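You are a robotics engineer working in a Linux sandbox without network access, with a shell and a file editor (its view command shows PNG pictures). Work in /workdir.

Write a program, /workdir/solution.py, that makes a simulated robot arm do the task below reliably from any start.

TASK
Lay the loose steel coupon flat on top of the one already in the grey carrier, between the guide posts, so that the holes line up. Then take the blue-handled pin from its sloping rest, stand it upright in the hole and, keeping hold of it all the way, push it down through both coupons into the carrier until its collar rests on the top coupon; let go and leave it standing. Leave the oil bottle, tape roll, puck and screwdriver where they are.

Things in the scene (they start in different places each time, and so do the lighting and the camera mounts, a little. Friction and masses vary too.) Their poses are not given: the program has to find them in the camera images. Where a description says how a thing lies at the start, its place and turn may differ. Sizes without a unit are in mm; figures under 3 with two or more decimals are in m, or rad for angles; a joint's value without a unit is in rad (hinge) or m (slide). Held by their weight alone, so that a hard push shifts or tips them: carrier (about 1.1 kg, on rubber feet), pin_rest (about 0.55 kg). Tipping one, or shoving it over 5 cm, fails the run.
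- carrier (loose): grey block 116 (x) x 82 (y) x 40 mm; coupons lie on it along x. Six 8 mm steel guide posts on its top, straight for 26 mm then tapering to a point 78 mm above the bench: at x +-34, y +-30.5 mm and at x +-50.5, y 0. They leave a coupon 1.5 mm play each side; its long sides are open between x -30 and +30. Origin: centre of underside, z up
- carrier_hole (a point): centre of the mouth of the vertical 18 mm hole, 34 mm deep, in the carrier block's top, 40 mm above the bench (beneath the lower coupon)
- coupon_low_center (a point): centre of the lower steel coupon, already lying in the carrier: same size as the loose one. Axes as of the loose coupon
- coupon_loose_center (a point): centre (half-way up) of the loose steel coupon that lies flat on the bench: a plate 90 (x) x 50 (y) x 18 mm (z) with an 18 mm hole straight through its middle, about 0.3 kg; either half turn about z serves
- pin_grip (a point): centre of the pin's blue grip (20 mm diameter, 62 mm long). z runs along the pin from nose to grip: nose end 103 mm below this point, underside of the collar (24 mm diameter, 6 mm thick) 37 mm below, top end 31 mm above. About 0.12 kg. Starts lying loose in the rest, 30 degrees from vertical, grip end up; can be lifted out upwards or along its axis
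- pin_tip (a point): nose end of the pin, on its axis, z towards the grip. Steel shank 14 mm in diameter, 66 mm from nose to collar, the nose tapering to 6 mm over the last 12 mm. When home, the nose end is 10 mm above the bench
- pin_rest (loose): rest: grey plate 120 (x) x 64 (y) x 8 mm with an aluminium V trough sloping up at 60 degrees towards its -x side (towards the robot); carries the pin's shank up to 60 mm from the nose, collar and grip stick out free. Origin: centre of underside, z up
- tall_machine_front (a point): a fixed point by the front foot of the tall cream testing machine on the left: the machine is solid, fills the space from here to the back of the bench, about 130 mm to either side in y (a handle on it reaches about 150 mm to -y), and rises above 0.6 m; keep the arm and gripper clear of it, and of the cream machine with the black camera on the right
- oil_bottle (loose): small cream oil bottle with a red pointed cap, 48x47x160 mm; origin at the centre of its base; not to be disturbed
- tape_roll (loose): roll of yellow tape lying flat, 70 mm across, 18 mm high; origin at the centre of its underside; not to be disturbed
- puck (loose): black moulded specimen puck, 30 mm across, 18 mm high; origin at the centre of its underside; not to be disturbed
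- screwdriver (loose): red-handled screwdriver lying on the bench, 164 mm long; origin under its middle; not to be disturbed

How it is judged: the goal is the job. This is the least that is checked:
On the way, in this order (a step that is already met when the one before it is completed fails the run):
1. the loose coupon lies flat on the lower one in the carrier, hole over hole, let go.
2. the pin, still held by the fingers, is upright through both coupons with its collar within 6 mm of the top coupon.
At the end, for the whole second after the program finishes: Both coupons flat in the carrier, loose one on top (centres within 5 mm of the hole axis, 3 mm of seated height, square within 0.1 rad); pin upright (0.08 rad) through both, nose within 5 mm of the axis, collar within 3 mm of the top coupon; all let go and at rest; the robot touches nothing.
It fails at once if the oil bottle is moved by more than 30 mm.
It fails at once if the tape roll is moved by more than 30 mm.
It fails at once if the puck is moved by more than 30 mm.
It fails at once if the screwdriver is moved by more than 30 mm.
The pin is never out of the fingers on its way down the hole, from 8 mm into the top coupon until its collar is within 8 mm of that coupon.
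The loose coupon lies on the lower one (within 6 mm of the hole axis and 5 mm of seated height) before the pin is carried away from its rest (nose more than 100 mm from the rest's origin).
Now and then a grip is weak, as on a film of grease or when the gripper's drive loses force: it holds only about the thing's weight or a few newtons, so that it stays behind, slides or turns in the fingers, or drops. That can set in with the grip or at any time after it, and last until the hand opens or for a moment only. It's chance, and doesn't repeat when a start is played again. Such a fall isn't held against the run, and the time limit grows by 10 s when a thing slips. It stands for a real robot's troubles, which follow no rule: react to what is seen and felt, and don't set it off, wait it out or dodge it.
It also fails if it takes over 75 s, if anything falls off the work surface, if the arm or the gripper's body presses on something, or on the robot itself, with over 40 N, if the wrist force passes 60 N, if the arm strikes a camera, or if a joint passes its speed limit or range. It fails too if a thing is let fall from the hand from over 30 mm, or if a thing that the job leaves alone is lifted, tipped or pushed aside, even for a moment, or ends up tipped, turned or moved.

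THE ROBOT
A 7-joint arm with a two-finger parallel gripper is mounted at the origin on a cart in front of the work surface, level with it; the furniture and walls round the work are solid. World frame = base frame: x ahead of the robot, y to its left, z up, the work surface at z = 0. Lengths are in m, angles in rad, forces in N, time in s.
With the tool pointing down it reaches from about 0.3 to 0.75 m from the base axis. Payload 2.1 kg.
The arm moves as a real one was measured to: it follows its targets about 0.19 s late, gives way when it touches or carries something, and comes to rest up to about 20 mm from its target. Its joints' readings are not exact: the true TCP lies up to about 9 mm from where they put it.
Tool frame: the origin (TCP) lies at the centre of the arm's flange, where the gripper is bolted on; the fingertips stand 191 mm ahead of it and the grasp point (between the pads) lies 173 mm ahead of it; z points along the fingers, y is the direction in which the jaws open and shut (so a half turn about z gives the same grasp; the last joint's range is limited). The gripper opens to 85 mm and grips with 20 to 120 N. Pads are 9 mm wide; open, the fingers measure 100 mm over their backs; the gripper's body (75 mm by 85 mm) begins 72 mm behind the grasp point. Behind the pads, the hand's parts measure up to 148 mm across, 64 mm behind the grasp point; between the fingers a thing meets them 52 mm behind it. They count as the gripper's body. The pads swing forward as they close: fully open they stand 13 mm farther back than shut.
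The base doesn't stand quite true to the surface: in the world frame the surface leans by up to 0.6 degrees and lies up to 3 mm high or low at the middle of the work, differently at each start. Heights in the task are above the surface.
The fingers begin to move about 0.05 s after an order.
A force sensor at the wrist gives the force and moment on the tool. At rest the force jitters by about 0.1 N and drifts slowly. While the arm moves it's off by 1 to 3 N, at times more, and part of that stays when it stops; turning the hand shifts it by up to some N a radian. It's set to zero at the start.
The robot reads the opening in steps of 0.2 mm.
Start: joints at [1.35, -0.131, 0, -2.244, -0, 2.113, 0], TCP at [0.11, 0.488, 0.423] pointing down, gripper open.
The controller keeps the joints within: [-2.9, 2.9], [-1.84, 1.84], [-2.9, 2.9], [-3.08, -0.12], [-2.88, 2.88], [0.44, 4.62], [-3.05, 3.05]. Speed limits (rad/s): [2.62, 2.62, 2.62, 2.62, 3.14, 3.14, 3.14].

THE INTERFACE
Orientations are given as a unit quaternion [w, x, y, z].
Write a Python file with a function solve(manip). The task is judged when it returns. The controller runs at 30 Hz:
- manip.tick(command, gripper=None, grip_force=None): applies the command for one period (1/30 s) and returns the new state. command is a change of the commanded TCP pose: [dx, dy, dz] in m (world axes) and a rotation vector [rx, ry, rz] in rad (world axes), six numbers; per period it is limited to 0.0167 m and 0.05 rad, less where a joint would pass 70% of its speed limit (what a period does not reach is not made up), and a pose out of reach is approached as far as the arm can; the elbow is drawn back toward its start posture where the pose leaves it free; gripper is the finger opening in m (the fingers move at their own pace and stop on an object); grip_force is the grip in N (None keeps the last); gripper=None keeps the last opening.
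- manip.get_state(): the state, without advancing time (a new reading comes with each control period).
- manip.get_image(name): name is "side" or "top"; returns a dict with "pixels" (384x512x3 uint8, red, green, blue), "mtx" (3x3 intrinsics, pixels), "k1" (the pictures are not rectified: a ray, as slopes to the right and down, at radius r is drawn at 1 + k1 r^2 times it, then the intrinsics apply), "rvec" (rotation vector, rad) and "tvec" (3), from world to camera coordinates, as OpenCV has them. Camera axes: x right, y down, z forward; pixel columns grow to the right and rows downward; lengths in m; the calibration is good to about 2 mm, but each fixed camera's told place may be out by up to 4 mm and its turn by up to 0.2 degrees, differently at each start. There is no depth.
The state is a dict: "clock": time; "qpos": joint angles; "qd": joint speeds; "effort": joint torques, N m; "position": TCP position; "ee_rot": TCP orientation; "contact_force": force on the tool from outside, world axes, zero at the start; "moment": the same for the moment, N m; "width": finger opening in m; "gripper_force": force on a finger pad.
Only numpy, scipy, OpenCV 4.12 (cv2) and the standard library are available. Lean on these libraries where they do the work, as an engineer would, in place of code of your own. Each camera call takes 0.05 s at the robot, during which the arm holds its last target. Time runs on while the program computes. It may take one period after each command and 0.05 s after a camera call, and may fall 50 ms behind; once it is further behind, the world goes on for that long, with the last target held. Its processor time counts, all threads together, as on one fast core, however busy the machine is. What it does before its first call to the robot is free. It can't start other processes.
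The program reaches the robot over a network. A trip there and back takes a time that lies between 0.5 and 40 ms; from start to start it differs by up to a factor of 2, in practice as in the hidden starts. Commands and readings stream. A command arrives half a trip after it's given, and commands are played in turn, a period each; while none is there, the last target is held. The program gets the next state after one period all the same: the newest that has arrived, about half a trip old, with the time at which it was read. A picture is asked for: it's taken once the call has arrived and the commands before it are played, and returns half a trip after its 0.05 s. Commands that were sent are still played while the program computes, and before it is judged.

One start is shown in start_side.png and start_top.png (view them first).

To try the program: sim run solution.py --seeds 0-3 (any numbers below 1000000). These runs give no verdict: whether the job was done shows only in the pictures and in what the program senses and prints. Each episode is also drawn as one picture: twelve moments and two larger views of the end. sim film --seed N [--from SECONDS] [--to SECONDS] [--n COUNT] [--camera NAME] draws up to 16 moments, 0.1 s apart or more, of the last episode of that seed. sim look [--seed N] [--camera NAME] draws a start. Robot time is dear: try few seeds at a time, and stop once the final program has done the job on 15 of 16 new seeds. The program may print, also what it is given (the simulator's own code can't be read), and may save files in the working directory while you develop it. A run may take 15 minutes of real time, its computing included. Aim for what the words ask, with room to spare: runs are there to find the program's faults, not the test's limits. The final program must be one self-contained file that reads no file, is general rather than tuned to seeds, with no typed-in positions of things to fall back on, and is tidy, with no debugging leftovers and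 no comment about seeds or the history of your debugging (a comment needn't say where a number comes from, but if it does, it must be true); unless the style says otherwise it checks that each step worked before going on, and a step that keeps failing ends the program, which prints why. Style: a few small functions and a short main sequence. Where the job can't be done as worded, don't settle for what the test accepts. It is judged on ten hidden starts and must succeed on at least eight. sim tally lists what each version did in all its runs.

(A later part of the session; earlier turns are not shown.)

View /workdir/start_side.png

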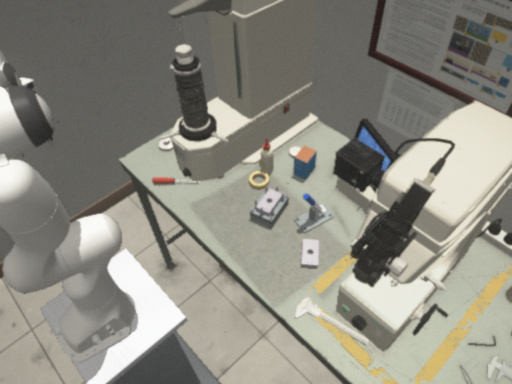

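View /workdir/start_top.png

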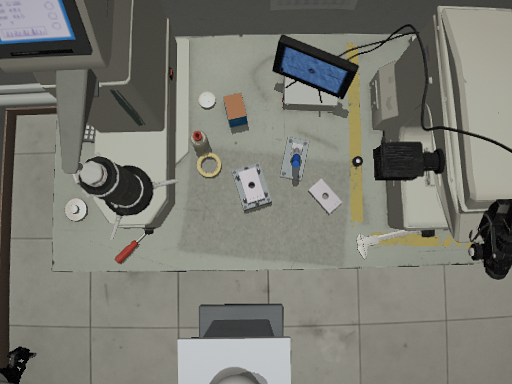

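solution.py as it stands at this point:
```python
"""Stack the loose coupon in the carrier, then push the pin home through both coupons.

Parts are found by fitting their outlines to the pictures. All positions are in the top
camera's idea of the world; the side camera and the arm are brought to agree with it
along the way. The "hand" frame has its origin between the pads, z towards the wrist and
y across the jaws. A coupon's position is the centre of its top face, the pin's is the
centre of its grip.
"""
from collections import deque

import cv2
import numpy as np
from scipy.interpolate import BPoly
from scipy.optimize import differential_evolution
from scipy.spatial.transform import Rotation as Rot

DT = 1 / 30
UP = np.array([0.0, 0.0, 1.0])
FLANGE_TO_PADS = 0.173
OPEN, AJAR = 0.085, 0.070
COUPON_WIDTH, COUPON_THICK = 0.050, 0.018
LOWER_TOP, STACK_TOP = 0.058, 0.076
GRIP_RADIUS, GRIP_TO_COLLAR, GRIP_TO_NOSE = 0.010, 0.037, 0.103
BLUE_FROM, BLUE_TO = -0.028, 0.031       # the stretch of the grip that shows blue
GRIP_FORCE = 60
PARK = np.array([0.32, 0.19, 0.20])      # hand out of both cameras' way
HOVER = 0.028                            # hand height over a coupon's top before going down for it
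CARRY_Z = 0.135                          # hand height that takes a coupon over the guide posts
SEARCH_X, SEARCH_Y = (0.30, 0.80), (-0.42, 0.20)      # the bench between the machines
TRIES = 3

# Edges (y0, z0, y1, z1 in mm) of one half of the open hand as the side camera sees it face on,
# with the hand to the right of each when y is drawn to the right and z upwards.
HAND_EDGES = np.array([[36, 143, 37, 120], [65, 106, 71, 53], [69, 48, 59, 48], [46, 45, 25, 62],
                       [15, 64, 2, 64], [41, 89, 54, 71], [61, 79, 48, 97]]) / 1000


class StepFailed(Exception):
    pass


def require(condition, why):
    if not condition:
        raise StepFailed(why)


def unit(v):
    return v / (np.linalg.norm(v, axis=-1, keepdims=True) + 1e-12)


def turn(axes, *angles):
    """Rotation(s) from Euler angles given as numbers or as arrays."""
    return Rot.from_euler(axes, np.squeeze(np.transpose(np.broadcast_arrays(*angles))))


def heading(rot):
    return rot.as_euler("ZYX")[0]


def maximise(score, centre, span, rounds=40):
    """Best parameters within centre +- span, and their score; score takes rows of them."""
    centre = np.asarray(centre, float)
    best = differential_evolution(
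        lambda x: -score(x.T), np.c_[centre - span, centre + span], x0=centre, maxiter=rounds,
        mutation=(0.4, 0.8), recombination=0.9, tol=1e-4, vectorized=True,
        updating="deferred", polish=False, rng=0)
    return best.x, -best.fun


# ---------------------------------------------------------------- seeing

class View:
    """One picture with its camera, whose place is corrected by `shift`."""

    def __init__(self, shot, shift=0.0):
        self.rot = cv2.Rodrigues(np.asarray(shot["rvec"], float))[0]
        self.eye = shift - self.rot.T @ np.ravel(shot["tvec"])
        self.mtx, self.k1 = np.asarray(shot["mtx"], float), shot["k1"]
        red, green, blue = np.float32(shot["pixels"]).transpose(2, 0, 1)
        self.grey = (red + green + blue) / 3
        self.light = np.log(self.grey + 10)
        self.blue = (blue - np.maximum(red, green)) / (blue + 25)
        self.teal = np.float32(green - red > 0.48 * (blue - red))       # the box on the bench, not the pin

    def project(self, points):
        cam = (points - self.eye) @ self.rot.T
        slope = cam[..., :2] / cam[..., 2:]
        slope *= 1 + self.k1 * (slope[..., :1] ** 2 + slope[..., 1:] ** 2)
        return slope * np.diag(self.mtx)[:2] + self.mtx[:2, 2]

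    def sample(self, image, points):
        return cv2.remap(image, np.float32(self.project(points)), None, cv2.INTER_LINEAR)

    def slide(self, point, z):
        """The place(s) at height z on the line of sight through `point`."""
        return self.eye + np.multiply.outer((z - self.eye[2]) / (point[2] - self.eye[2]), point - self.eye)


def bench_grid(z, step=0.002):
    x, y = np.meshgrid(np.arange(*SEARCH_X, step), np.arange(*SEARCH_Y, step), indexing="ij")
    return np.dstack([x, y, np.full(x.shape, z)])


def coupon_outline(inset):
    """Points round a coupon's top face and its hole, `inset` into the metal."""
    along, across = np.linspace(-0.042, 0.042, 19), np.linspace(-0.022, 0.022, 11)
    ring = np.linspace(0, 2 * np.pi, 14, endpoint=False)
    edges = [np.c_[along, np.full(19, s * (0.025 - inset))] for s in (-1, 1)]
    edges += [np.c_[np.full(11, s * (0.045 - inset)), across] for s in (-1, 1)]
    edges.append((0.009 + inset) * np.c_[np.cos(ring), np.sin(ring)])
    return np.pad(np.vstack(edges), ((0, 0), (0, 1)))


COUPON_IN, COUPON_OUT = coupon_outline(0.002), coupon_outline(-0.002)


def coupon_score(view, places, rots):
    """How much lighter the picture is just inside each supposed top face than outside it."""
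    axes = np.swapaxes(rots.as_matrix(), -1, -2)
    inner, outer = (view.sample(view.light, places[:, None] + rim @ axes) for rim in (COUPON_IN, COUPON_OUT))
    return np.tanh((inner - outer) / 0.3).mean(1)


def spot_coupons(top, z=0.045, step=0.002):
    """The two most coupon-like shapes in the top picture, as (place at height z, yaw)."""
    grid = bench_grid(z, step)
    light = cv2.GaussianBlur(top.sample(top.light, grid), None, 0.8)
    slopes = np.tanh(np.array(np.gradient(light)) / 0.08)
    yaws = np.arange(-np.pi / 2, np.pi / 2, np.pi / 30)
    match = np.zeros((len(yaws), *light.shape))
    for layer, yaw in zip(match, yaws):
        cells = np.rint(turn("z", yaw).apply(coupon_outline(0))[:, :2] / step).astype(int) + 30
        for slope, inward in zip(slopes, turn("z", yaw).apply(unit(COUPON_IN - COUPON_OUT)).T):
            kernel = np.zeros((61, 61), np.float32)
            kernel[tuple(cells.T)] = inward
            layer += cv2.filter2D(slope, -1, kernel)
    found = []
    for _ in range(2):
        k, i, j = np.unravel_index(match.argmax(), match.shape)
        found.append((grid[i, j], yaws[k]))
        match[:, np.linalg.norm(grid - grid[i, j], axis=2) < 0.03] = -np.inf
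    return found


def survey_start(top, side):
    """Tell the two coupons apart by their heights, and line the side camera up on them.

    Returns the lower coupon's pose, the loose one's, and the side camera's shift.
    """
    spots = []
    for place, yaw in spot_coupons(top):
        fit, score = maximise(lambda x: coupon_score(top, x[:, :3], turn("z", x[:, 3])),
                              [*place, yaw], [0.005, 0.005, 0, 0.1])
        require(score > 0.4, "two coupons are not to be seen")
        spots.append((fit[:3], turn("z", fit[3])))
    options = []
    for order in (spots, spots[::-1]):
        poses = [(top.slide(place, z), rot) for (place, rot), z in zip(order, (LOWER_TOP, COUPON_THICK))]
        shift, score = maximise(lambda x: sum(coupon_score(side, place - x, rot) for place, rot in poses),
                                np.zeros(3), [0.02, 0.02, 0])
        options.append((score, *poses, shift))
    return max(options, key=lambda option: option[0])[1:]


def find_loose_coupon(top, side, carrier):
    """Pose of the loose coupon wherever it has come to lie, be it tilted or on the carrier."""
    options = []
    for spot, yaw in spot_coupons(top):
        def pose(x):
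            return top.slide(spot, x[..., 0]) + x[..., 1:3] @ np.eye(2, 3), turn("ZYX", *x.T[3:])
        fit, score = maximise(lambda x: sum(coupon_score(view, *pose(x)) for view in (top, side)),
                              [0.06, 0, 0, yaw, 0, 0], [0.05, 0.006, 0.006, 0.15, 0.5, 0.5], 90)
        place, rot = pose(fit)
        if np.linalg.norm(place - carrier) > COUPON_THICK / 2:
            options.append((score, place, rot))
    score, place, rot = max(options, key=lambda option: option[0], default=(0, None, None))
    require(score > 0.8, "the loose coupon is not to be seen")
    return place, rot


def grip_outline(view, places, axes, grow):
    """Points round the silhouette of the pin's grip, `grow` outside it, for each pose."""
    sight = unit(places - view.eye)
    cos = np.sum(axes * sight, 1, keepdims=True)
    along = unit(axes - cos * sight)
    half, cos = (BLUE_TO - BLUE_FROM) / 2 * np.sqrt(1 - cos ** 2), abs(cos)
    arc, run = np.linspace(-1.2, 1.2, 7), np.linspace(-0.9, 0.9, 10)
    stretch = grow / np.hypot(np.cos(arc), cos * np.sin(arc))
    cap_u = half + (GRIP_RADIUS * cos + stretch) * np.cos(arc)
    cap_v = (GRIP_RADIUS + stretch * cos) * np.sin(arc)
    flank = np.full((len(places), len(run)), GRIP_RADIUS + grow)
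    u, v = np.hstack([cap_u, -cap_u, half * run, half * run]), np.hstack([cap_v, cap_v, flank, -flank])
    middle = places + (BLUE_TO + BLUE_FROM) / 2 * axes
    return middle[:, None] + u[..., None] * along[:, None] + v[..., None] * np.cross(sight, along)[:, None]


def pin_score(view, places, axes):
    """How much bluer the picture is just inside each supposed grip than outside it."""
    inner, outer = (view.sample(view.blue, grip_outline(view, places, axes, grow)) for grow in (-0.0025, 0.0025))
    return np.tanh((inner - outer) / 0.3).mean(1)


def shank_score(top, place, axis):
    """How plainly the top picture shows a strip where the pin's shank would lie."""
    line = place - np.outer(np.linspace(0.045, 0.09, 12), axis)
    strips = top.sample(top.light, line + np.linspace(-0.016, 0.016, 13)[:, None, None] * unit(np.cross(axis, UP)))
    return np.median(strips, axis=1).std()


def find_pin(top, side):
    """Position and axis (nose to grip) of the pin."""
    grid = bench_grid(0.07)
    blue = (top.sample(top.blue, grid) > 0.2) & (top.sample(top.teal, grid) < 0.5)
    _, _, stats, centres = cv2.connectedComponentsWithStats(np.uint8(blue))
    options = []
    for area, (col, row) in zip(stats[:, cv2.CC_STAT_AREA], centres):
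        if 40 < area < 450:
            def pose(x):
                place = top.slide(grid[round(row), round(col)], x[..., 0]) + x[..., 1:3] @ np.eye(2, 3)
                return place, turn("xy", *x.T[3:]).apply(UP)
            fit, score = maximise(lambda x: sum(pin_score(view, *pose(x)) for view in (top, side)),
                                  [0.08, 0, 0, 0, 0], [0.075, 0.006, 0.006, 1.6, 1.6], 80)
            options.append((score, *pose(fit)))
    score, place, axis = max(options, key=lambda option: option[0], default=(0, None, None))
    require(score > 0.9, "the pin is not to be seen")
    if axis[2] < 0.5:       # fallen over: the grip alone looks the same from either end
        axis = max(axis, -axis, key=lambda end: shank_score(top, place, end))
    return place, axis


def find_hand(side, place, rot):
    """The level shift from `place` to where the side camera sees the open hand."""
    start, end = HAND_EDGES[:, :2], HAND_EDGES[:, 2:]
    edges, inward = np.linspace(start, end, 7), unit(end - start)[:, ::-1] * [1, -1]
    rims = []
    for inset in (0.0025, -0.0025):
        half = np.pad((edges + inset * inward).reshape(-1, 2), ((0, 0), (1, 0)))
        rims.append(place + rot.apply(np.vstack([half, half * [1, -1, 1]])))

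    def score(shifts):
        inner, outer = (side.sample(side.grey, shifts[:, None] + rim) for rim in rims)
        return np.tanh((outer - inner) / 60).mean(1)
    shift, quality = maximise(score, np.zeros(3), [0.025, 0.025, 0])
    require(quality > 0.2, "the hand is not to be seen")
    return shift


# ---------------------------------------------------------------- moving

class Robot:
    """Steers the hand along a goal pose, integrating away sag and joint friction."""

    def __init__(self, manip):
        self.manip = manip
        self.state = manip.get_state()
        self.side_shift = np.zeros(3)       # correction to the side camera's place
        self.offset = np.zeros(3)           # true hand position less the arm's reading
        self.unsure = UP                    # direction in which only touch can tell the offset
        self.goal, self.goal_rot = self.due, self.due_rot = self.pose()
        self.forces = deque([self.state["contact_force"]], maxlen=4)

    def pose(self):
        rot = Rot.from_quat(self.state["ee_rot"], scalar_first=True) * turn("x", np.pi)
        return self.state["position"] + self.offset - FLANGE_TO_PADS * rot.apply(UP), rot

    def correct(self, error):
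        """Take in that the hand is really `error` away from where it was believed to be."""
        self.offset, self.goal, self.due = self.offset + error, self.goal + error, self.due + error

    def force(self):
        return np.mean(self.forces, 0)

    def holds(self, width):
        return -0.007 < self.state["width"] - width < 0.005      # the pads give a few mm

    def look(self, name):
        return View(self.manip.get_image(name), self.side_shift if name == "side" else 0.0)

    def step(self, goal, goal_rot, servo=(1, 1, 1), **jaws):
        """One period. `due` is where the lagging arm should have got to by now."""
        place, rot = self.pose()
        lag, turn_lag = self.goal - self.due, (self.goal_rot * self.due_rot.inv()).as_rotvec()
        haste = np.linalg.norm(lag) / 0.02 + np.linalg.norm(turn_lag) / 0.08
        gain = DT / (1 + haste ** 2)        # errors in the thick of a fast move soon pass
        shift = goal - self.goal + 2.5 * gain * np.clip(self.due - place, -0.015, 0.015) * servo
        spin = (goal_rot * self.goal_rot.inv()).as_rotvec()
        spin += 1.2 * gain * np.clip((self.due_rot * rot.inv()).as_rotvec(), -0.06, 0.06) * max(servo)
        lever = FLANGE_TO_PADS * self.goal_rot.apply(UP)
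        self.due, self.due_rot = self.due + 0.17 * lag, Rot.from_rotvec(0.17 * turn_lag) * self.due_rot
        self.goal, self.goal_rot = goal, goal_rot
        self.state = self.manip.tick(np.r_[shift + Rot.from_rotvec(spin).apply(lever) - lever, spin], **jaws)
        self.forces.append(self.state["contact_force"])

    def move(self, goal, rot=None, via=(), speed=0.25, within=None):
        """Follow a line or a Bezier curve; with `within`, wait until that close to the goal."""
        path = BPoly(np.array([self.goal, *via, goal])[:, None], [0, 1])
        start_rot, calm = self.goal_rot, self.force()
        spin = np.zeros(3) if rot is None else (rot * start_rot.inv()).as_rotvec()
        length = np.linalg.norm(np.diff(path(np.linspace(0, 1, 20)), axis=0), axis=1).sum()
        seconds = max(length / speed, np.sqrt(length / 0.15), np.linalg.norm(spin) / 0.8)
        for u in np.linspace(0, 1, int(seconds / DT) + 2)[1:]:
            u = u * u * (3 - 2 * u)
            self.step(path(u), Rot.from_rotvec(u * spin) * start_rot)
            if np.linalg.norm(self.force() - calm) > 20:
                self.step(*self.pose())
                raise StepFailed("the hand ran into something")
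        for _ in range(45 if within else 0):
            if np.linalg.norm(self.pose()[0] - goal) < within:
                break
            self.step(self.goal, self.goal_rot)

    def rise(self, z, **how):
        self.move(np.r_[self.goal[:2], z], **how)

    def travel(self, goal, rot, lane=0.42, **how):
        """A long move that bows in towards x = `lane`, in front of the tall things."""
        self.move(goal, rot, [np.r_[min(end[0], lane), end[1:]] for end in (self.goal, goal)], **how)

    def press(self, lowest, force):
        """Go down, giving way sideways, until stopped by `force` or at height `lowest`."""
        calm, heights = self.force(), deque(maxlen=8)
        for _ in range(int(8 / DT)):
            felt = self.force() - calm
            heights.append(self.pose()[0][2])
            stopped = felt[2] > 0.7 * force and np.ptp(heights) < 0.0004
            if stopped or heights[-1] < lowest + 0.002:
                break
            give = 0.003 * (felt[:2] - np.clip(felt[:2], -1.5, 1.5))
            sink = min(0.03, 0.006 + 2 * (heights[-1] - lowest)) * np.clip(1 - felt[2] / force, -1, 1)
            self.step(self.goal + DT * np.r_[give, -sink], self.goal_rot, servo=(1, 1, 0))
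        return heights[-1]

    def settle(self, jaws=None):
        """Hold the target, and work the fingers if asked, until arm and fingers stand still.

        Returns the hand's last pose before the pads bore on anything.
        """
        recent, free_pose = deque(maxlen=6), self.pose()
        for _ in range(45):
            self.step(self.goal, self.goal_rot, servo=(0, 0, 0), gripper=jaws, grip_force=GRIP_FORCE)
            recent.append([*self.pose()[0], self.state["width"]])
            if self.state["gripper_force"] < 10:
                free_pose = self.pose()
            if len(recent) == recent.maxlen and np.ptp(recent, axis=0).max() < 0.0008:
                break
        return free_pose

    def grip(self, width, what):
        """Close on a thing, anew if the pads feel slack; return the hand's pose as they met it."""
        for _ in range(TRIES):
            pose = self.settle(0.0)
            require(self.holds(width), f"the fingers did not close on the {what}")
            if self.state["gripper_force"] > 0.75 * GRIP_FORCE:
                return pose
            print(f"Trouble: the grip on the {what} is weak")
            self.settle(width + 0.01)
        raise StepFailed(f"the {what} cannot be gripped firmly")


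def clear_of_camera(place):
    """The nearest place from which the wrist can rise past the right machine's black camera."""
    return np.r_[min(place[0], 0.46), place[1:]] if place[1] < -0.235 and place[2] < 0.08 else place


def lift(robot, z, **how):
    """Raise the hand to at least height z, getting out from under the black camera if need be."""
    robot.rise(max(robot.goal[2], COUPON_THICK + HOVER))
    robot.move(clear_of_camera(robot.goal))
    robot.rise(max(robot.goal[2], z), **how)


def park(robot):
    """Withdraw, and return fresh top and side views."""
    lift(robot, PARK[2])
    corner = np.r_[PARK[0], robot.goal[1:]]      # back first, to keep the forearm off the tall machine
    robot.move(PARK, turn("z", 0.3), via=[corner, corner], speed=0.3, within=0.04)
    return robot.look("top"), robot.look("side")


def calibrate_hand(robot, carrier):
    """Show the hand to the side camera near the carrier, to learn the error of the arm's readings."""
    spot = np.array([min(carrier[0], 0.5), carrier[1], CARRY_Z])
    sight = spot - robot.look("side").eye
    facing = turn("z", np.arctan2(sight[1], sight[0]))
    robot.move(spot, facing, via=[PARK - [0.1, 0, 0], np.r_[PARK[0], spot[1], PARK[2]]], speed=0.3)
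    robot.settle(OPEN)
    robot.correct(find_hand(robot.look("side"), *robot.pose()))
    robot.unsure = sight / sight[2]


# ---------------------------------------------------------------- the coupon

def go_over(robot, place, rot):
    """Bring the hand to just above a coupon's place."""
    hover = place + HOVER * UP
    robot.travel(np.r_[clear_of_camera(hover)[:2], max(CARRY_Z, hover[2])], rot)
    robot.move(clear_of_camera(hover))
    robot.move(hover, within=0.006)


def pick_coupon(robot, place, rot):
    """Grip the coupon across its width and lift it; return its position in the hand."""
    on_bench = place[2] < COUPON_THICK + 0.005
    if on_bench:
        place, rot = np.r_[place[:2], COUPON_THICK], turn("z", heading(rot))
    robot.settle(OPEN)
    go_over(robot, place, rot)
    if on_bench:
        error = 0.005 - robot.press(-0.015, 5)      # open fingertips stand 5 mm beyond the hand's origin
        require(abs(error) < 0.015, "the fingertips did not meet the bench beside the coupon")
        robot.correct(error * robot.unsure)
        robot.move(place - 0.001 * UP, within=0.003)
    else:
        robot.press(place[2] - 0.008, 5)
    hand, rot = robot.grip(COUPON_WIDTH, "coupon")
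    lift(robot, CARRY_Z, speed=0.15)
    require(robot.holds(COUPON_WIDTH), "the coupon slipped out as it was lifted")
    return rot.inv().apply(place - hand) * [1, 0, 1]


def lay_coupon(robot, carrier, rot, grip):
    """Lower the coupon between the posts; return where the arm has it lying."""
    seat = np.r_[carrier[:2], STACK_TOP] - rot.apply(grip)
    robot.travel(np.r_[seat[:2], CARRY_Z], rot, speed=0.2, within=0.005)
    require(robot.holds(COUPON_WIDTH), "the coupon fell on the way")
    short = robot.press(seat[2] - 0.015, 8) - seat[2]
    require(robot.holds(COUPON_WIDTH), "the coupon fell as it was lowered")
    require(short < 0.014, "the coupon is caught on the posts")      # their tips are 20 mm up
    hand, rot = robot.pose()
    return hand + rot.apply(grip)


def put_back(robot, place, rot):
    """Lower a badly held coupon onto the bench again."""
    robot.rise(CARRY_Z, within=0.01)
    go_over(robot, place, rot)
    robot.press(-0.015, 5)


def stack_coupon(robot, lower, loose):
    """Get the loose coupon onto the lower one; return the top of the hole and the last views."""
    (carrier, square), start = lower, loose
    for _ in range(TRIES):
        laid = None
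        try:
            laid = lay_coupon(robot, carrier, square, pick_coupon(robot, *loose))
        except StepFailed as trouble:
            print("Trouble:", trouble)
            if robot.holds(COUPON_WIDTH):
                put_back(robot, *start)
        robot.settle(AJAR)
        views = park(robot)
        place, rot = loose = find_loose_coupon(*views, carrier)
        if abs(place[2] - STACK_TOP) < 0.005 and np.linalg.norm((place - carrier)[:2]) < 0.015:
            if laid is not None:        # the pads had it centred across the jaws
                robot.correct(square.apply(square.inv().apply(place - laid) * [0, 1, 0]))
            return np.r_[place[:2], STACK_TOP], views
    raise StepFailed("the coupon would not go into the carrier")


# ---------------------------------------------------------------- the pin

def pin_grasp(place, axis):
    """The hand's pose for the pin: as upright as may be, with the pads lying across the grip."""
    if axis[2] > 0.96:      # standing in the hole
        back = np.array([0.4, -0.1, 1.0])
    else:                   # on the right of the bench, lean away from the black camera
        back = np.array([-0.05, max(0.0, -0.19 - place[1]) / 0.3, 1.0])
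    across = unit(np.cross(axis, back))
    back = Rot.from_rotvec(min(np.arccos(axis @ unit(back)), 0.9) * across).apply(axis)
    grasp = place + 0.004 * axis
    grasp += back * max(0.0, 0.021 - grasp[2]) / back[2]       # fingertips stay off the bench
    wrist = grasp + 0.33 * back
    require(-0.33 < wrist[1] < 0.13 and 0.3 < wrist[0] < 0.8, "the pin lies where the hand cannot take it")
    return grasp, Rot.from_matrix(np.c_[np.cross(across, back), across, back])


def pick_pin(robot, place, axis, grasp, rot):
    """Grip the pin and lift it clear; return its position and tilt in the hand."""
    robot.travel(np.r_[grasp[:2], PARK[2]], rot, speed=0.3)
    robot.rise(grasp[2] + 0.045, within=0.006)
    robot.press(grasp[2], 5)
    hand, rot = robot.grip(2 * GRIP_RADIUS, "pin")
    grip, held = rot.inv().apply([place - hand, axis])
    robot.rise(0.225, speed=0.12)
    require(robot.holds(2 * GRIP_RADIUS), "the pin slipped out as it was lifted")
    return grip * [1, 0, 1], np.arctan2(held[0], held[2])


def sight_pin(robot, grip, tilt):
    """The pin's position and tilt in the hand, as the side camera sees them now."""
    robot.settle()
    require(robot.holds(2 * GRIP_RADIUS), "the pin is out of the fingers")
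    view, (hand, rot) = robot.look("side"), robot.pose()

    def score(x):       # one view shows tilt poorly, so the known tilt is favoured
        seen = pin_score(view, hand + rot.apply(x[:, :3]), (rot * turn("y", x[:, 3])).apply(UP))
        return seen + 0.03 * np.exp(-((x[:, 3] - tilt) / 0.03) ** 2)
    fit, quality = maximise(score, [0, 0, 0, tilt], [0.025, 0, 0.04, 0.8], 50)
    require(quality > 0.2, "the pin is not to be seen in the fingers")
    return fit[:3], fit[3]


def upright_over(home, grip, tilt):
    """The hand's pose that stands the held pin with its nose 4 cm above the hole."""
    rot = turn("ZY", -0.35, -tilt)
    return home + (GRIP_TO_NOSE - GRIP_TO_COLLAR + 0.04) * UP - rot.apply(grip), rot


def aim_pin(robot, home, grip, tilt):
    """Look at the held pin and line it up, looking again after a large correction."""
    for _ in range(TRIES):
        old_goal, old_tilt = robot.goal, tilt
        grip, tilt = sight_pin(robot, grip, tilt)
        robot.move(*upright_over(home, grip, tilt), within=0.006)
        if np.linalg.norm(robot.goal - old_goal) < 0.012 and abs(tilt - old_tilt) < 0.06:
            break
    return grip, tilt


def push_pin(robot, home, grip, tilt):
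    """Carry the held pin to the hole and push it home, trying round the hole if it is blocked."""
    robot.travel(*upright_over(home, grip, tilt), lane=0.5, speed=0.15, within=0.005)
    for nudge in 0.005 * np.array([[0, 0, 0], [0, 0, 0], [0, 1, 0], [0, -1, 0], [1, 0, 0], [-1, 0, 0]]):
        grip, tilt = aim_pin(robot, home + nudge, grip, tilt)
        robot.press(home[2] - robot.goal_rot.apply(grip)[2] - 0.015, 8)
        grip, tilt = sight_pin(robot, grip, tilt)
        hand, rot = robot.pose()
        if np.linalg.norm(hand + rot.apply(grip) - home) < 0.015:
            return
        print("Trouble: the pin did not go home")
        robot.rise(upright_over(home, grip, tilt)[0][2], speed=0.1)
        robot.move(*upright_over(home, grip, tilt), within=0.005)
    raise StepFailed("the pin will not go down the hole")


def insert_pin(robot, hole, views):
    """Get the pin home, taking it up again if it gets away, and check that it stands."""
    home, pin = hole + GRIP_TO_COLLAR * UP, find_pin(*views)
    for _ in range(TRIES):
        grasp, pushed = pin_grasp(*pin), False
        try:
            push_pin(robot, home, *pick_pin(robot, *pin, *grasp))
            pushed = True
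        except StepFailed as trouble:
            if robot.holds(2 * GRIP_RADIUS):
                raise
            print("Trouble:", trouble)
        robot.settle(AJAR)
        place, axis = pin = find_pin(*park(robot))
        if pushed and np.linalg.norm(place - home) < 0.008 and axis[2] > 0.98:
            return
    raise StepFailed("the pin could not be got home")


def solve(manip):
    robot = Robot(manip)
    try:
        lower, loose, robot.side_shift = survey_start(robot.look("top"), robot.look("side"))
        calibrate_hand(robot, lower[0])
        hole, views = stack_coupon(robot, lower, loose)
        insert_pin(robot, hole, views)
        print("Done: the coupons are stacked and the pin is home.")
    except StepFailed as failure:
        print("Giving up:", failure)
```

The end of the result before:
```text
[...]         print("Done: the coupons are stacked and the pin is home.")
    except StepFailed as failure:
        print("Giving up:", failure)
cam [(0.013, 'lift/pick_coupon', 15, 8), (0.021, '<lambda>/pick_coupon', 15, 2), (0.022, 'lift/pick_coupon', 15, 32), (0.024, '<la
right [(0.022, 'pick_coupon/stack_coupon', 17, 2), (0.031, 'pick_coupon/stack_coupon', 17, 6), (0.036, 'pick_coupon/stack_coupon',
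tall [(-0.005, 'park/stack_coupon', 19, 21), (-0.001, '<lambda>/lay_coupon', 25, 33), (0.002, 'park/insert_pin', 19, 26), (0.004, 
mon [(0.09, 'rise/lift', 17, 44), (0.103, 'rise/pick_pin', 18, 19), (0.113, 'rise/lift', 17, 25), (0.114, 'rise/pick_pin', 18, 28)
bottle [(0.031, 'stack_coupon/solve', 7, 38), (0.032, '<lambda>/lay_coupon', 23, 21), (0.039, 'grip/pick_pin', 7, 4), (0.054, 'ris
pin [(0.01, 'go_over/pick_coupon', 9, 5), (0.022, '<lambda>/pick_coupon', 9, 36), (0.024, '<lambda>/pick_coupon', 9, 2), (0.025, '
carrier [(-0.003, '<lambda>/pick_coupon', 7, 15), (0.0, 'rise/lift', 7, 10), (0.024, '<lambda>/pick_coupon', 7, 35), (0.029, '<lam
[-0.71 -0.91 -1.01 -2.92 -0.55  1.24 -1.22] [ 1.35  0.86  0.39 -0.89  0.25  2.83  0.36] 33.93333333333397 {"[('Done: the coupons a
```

```bash
cd /workdir; sed -i 's/require(abs(error) < 0.015,/require(abs(error) < 0.018,/' solution.py; sim run solution.py --seeds 2000-2003; sim run solution.py --seeds 2004-2007
```

```text
seed 2000: ran (34.95 s, 1.0 s of it while the program computed)
  peaks (forces smoothed over 0.04 s; joint_speed as a share of its limit): {'wrist_N': 11.67, 'joint_speed': 0.39}
  printed:
    Done: the coupons are stacked and the pin is home.
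seed 2001: ran (36.74 s, 1.09 s of it while the program computed)
  peaks (forces smoothed over 0.04 s; joint_speed as a share of its limit): {'wrist_N': 14.7, 'joint_speed': 0.49}
  printed:
    Done: the coupons are stacked and the pin is home.
seed 2002: ran (36.12 s, 1.08 s of it while the program computed)
  peaks (forces smoothed over 0.04 s; joint_speed as a share of its limit): {'wrist_N': 12.44, 'joint_speed': 0.49}
  printed:
    Done: the coupons are stacked and the pin is home.
seed 2003: ran (37.02 s, 1.13 s of it while the program computed)
  peaks (forces smoothed over 0.04 s; joint_speed as a share of its limit): {'wrist_N': 12.57, 'joint_speed': 0.47}
  printed:
    Done: the coupons are stacked and the pin is home.
seed 2000 drawn, picture: /workdir/pics/film_82_2000.png
seed 2001 drawn, picture: /workdir/pics/film_82_2001.png
seed 2002 drawn, picture: /workdir/pics/film_82_2002.png
seed 2003 drawn, picture: /workdir/pics/film_82_2003.png
4 run
seed 2004: ran (37.78 s, 1.11 s of it while the program computed)
  peaks (forces smoothed over 0.04 s; joint_speed as a share of its limit): {'wrist_N': 12.34, 'joint_speed': 0.51}
  printed:
    Done: the coupons are stacked and the pin is home.
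seed 2005: ran (37.11 s, 0.99 s of it while the program computed)
  peaks (forces smoothed over 0.04 s; joint_speed as a share of its limit): {'wrist_N': 12.04, 'joint_speed': 0.57}
  printed:
    Done: the coupons are stacked and the pin is home.
seed 2006: ran (35.82 s, 1.12 s of it while the program computed)
  peaks (forces smoothed over 0.04 s; joint_speed as a share of its limit): {'wrist_N': 11.48, 'joint_speed': 0.45}
  printed:
    Done: the coupons are stacked and the pin is home.
seed 2007: ran (37.33 s, 1.08 s of it while the program computed)
  peaks (forces smoothed over 0.04 s; joint_speed as a share of its limit): {'wrist_N': 12.36, 'joint_speed': 0.45}
  printed:
    Done: the coupons are stacked and the pin is home.
seed 2004 drawn, picture: /workdir/pics/film_86_2004.png
seed 2005 drawn, picture: /workdir/pics/film_86_2005.png
seed 2006 drawn, picture: /workdir/pics/film_86_2006.png
seed 2007 drawn, picture: /workdir/pics/film_86_2007.png
4 run
```

```bash
cd /workdir; sim run solution.py --seeds 2008-2011 | grep -v drawn; sim run solution.py --seeds 2012-2015 | grep -v drawn
python3 - <<'E'
import cv2,glob,numpy as np
T=[]
for s in range(2000,2016):
    a=cv2.imread(glob.glob(f'pics/film_*_{s}.png')[0]); t=np.hstack([a[810:990,200:430],a[830:1010,830:1010]]); t=cv2.resize(t,None,fx=1.2,fy=1.2,interpolation=cv2.INTER_CUBIC); cv2.putText(t,str(s),(4,16),0,.6,(0,0,255),2); T.append(t)
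cv2.imwrite('pics/z.png',np.vstack([np.hstack(T[k:k+4]) for k in range(0,16,4)]))
E
sim tally solution.py
```

View /workdir/pics/z.png

```text
seed 2008: ran (38.42 s, 1.13 s of it while the program computed)
  peaks (forces smoothed over 0.04 s; joint_speed as a share of its limit): {'wrist_N': 11.13, 'joint_speed': 0.44}
  printed:
    Done: the coupons are stacked and the pin is home.
seed 2009: ran (37.68 s, 1.03 s of it while the program computed)
  peaks (forces smoothed over 0.04 s; joint_speed as a share of its limit): {'wrist_N': 9.99, 'joint_speed': 0.45}
  printed:
    Done: the coupons are stacked and the pin is home.
seed 2010: ran (40.14 s, 1.02 s of it while the program computed)
  peaks (forces smoothed over 0.04 s; joint_speed as a share of its limit): {'wrist_N': 10.1, 'joint_speed': 0.48}
  printed:
    Trouble: the pin did not go home
    Done: the coupons are stacked and the pin is home.
seed 2011: ran (42.73 s, 1.12 s of it while the program computed)
  peaks (forces smoothed over 0.04 s; joint_speed as a share of its limit): {'wrist_N': 12.57, 'joint_speed': 0.62}
  printed:
    Trouble: the pin did not go home
    Done: the coupons are stacked and the pin is home.
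4 run
seed 2012: ran (36.53 s, 1.14 s of it while the program computed)
  peaks (forces smoothed over 0.04 s; joint_speed as a share of its limit): {'wrist_N': 13.76, 'joint_speed': 0.53}
  printed:
    Done: the coupons are stacked and the pin is home.
seed 2013: ran (37.11 s, 1.14 s of it while the program computed)
  peaks (forces smoothed over 0.04 s; joint_speed as a share of its limit): {'wrist_N': 14.55, 'joint_speed': 0.53}
  printed:
    Done: the coupons are stacked and the pin is home.
seed 2014: ran (38.23 s, 1.1 s of it while the program computed)
  peaks (forces smoothed over 0.04 s; joint_speed as a share of its limit): {'wrist_N': 14.22, 'joint_speed': 0.62}
  printed:
    Done: the coupons are stacked and the pin is home.
seed 2015: ran (36.1 s, 1.08 s of it while the program computed)
  peaks (forces smoothed over 0.04 s; joint_speed as a share of its limit): {'wrist_N': 12.72, 'joint_speed': 0.45}
  printed:
    Done: the coupons are stacked and the pin is home.
4 run
versions 1-7: 30 runs
version 8, dev.py: 6 runs, on seeds 1,3-4,6-7,9; peak wrist force 14 N, highest fall 0 mm, largest shift of a thing to be left alone 1 mm
version 9, dev.py: 1 runs, on seeds 10; peak wrist force 12 N, highest fall 29 mm, largest shift of a thing to be left alone 0 mm
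version 10, dev.py: 1 runs, on seeds 12; peak wrist force 18 N, highest fall 807 mm, largest shift of a thing to be left alone 0 mm
version 11, grab.py: 32 runs, on seeds 100-131; peak wrist force 0 N, highest fall 0 mm, largest shift of a thing to be left alone 0 mm
version 12, dev.py: 2 runs, on seeds 105,115; peak wrist force 14 N, highest fall 0 mm, largest shift of a thing to be left alone 0 mm
version 13, dev.py: 1 runs, on seeds 3; peak wrist force 12 N, highest fall 698 mm, largest shift of a thing to be left alone 0 mm
version 14, dev.py: 1 runs, on seeds 6; peak wrist force 10 N, highest fall 121 mm, largest shift of a thing to be left alone 0 mm
version 15, dev.py: 1 runs, on seeds 7; peak wrist force 13 N, highest fall 93 mm, largest shift of a thing to be left alone 1 mm
version 16, dev.py: 1 runs, on seeds 15; peak wrist force 11 N, highest fall 1 mm, largest shift of a thing to be left alone 1 mm
version 17, dev.py: 1 runs, on seeds 14; peak wrist force 15 N, highest fall 8 mm, largest shift of a thing to be left alone 1 mm
version 18, dev.py: 1 runs, on seeds 4; peak wrist force 12 N, highest fall 29 mm, largest shift of a thing to be left alone 1 mm
version 19, solution.py as it stands: 16 runs, on seeds 2000-2015; peak wrist force 15 N, highest fall 0 mm, largest shift of a thing to be left alone 3 mm
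```

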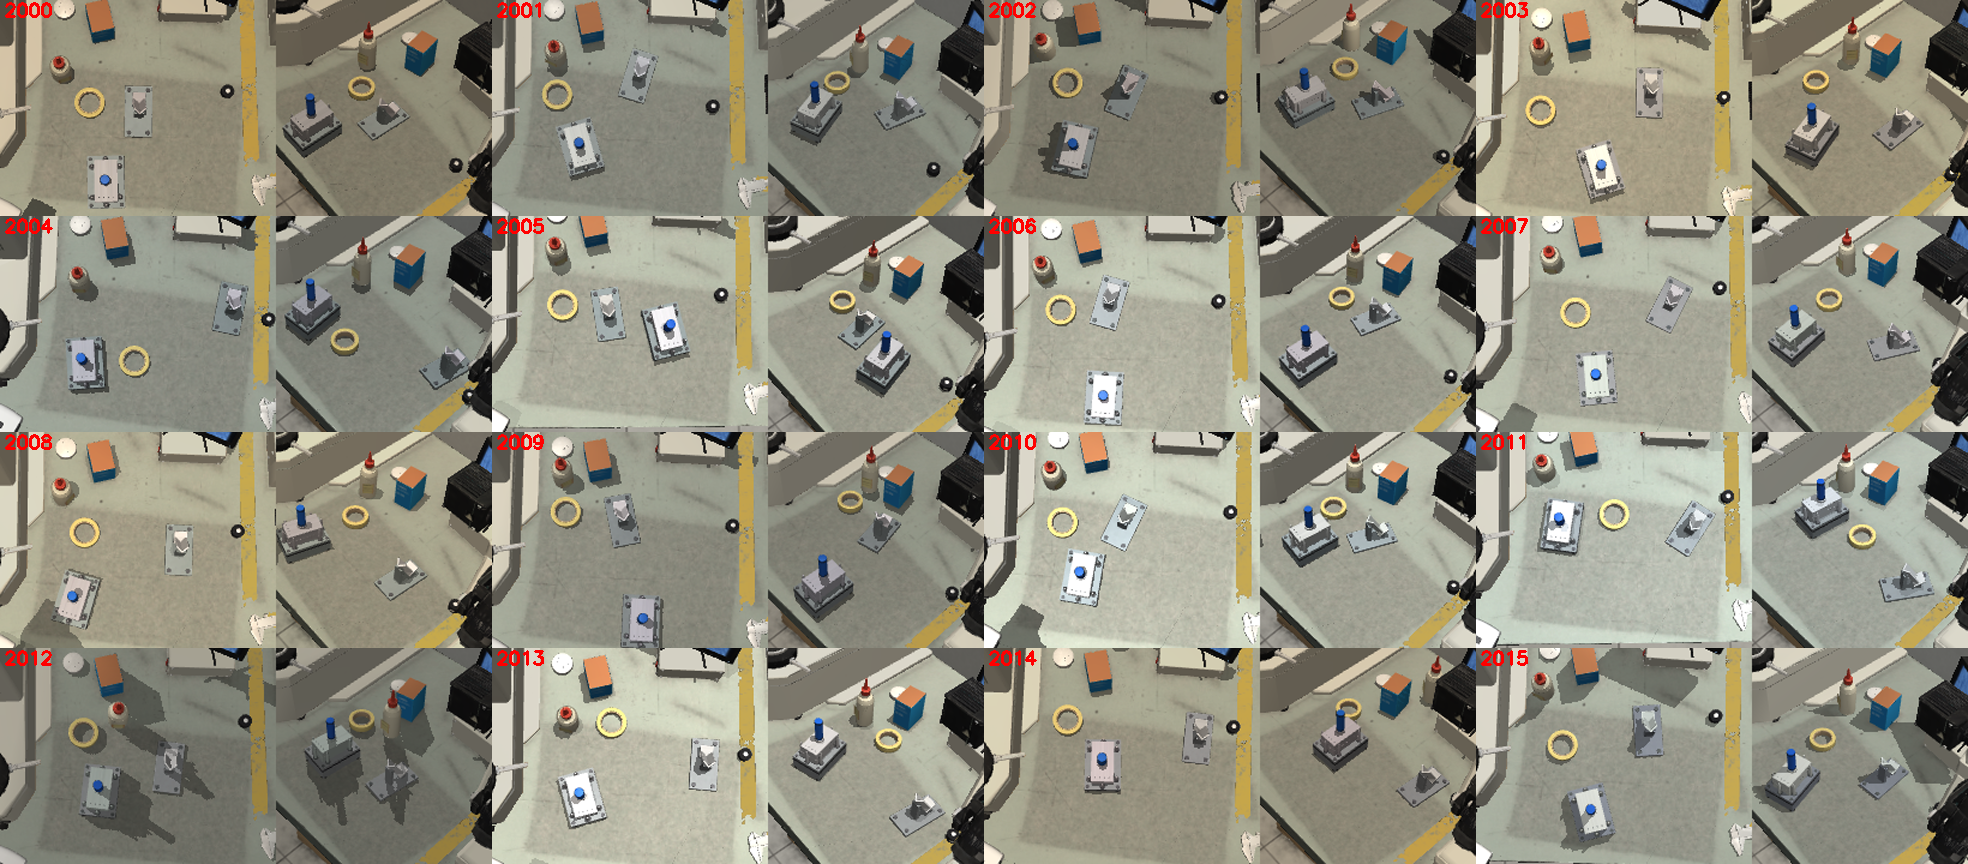

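```bash
cd /workdir; for s in $(seq 2000 2015); do sim film --seed $s --from 0 --n 2 --camera top; done | head -3; ls pics/part*2000*; python3 -c "
import cv2,glob
print(cv2.imread(glob.glob('pics/part*_2000.png')[0]).shape)"; ls pics/part* | wc -l
```

```text
picture: /workdir/pics/part_1_2000.png
picture: /workdir/pics/part_2_2001.png
picture: /workdir/pics/part_3_2002.png
pics/part_1_2000.png
(450, 1200, 3)
17
```

```bash
cd /workdir; python3 - <<'E'
import cv2,glob,numpy as np
T=[]
for s in range(2000,2016):
    a=cv2.imread(sorted(glob.glob(f'pics/part_*_{s}.png'))[-1]).astype(np.float32); d=np.clip(128+2*(a[:,600:]-a[:,:600]),0,255).astype(np.uint8)[90:330,110:450]
    t=cv2.resize(d,None,fx=1.45,fy=1.45,interpolation=cv2.INTER_CUBIC); cv2.putText(t,str(s),(4,16),0,.6,(0,0,255),2); T.append(t)
cv2.imwrite('pics/z.png',np.vstack([np.hstack(T[k:k+4]) for k in range(0,16,4)]))
E
```

View /workdir/pics/z.png

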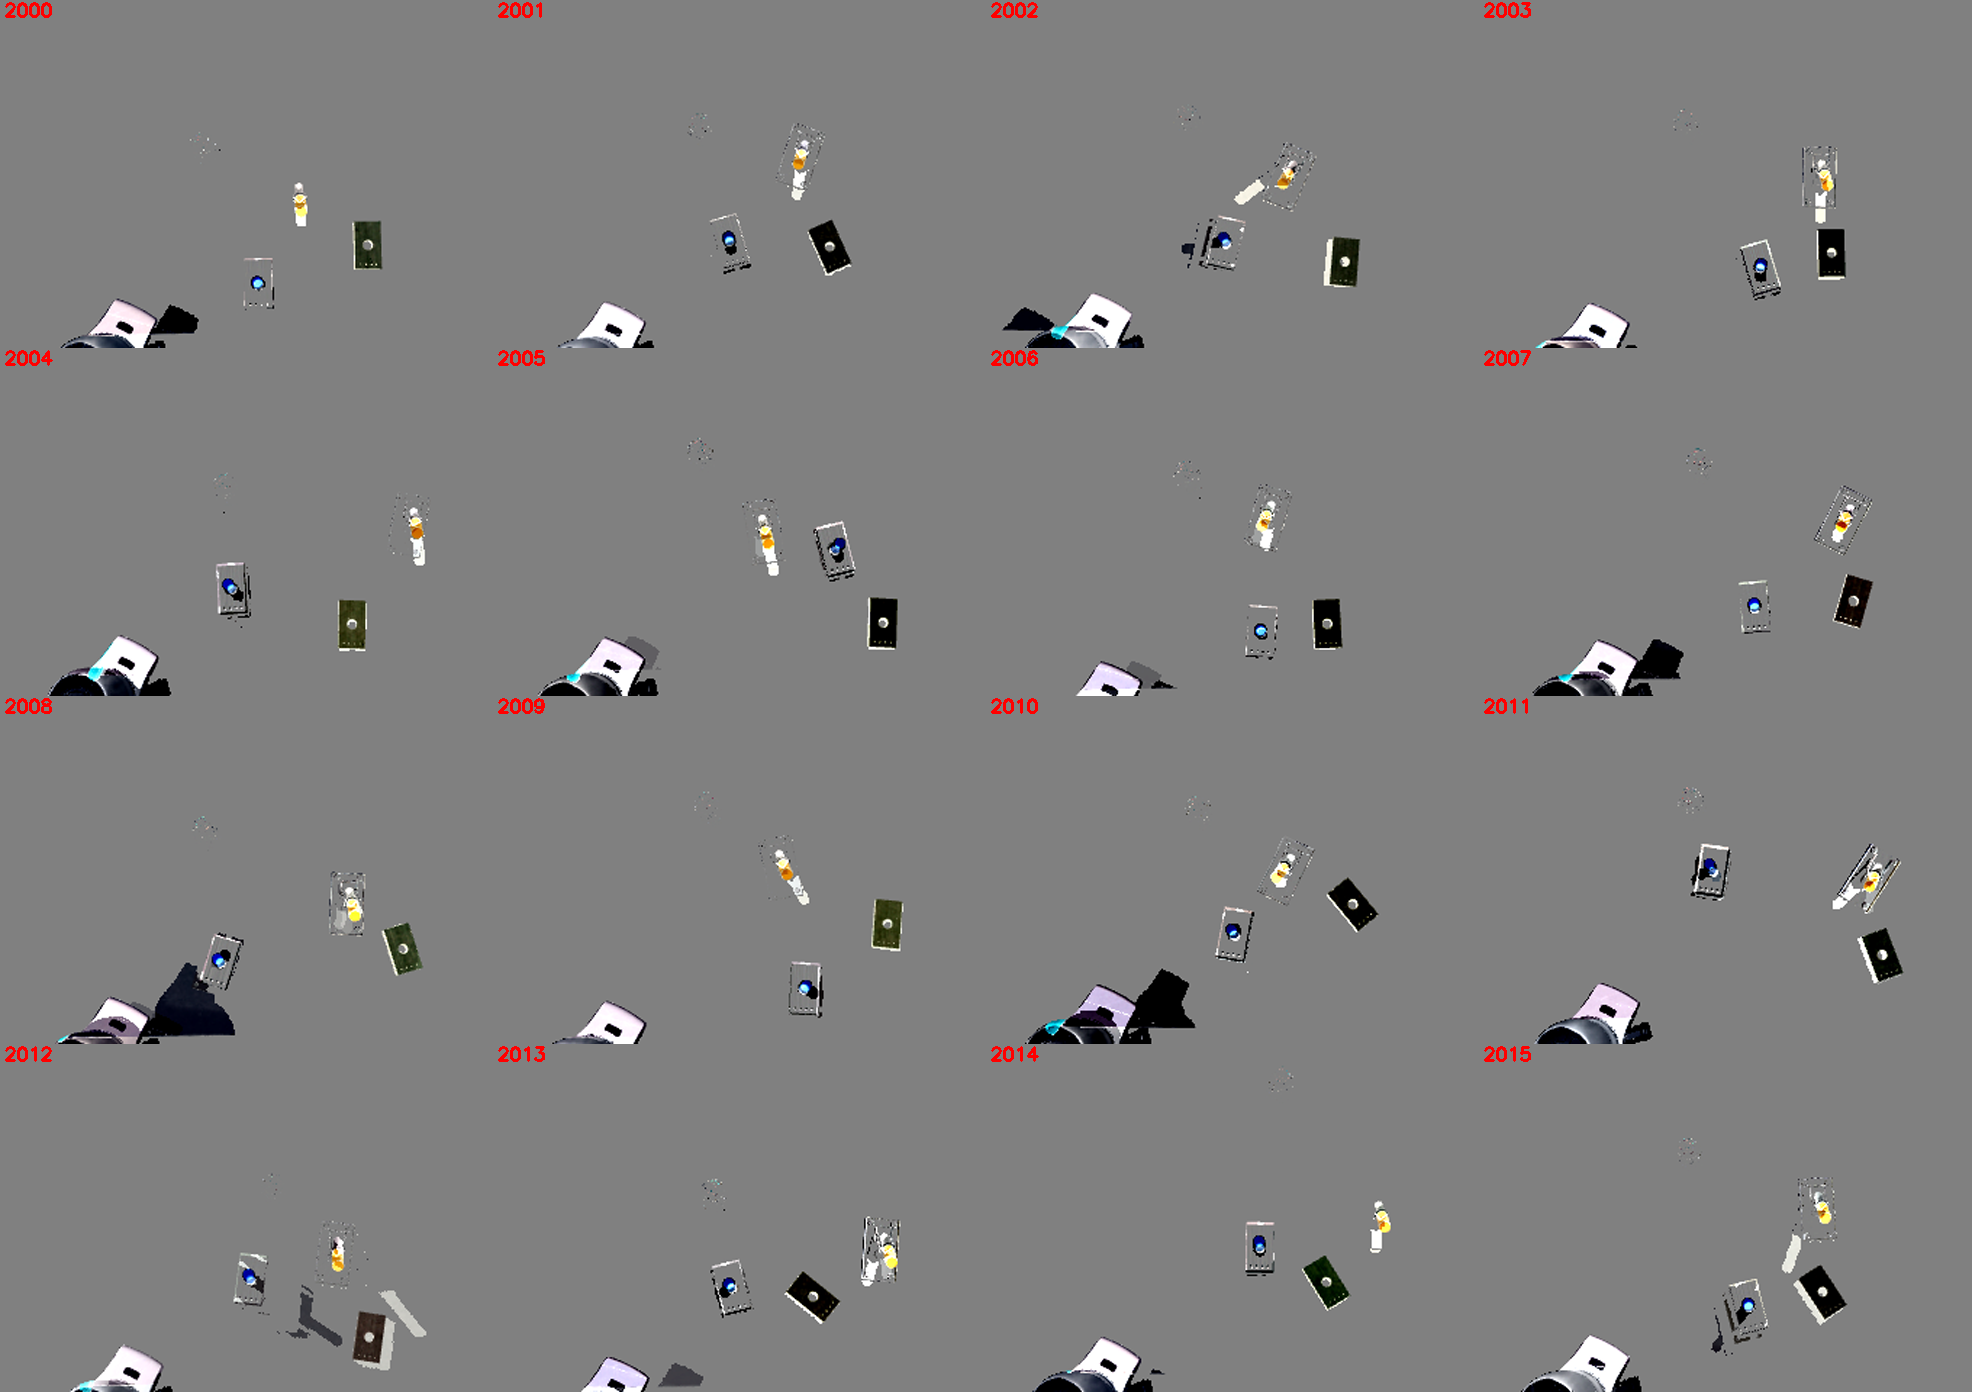

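```bash
cd /workdir; sim film --seed 2010 --from 27 --to 36 --n 10 --camera side; sim film --seed 2011 --from 29 --to 38 --n 10 --camera side; python3 - <<'E'
import cv2,glob,os,numpy as np
rows=[]
for s,(u,v) in ((2010,(132,112)),(2011,(150,98))):
    a=cv2.imread(max(glob.glob(f'pics/part_*_{s}.png'),key=os.path.getmtime)); w=300;h=225; print(a.shape)
    rows.append(np.hstack([cv2.resize(a[(k//4)*h+v-35:(k//4)*h+v+25,(k%4)*w+u-20:(k%4)*w+u+20],None,fx=4.8,fy=4.8,interpolation=cv2.INTER_CUBIC) for k in range(10)]))
cv2.imwrite('pics/z.png',np.vstack(rows))
E
grep -n -i -E "seed|debug|open\(" solution.py; sim tally solution.py | tail -1
```

View /workdir/pics/z.png

```text
picture: /workdir/pics/part_17_2010.png
picture: /workdir/pics/part_18_2011.png
(675, 1200, 3)
(675, 1200, 3)
version 19, solution.py as it stands: 16 runs, on seeds 2000-2015; peak wrist force 15 N, highest fall 0 mm, largest shift of a thing to be left alone 3 mm
```

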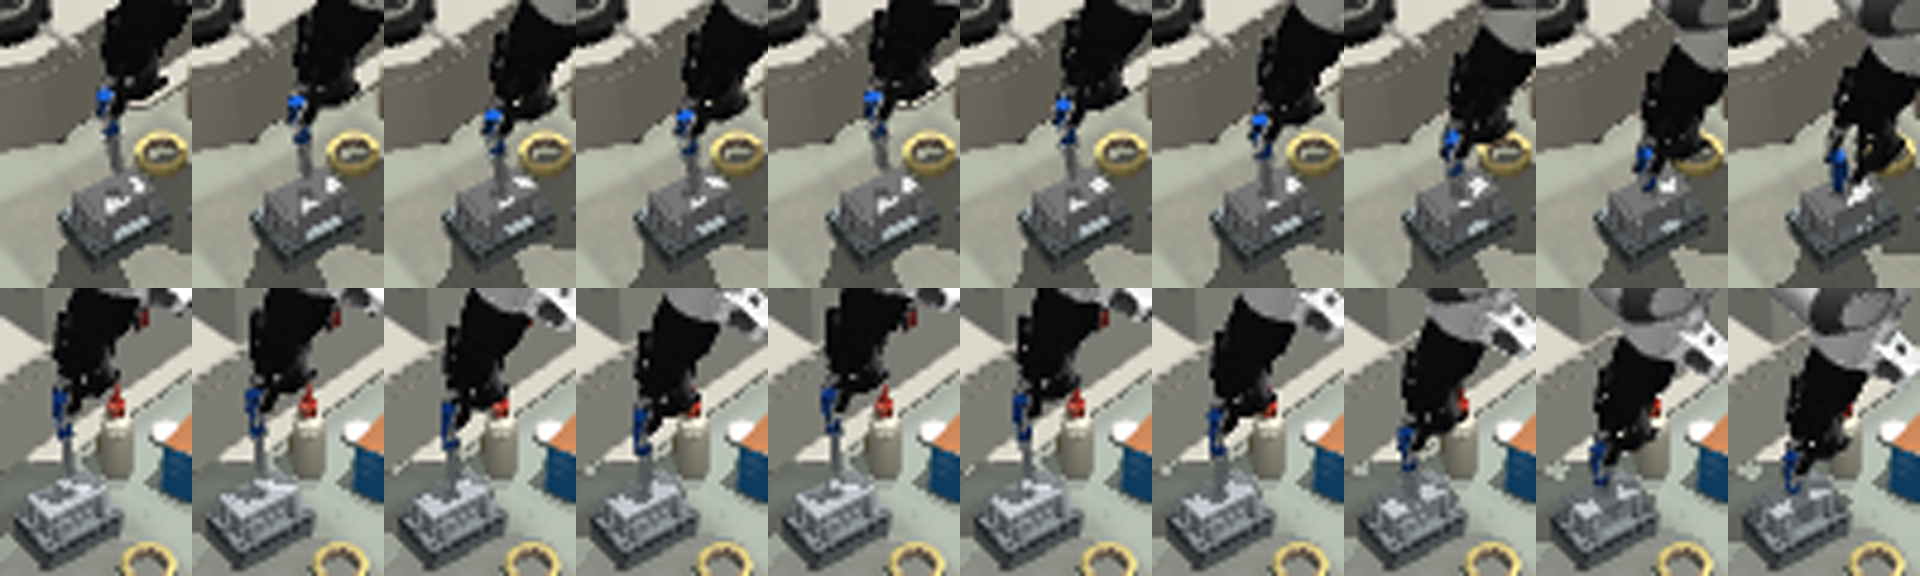

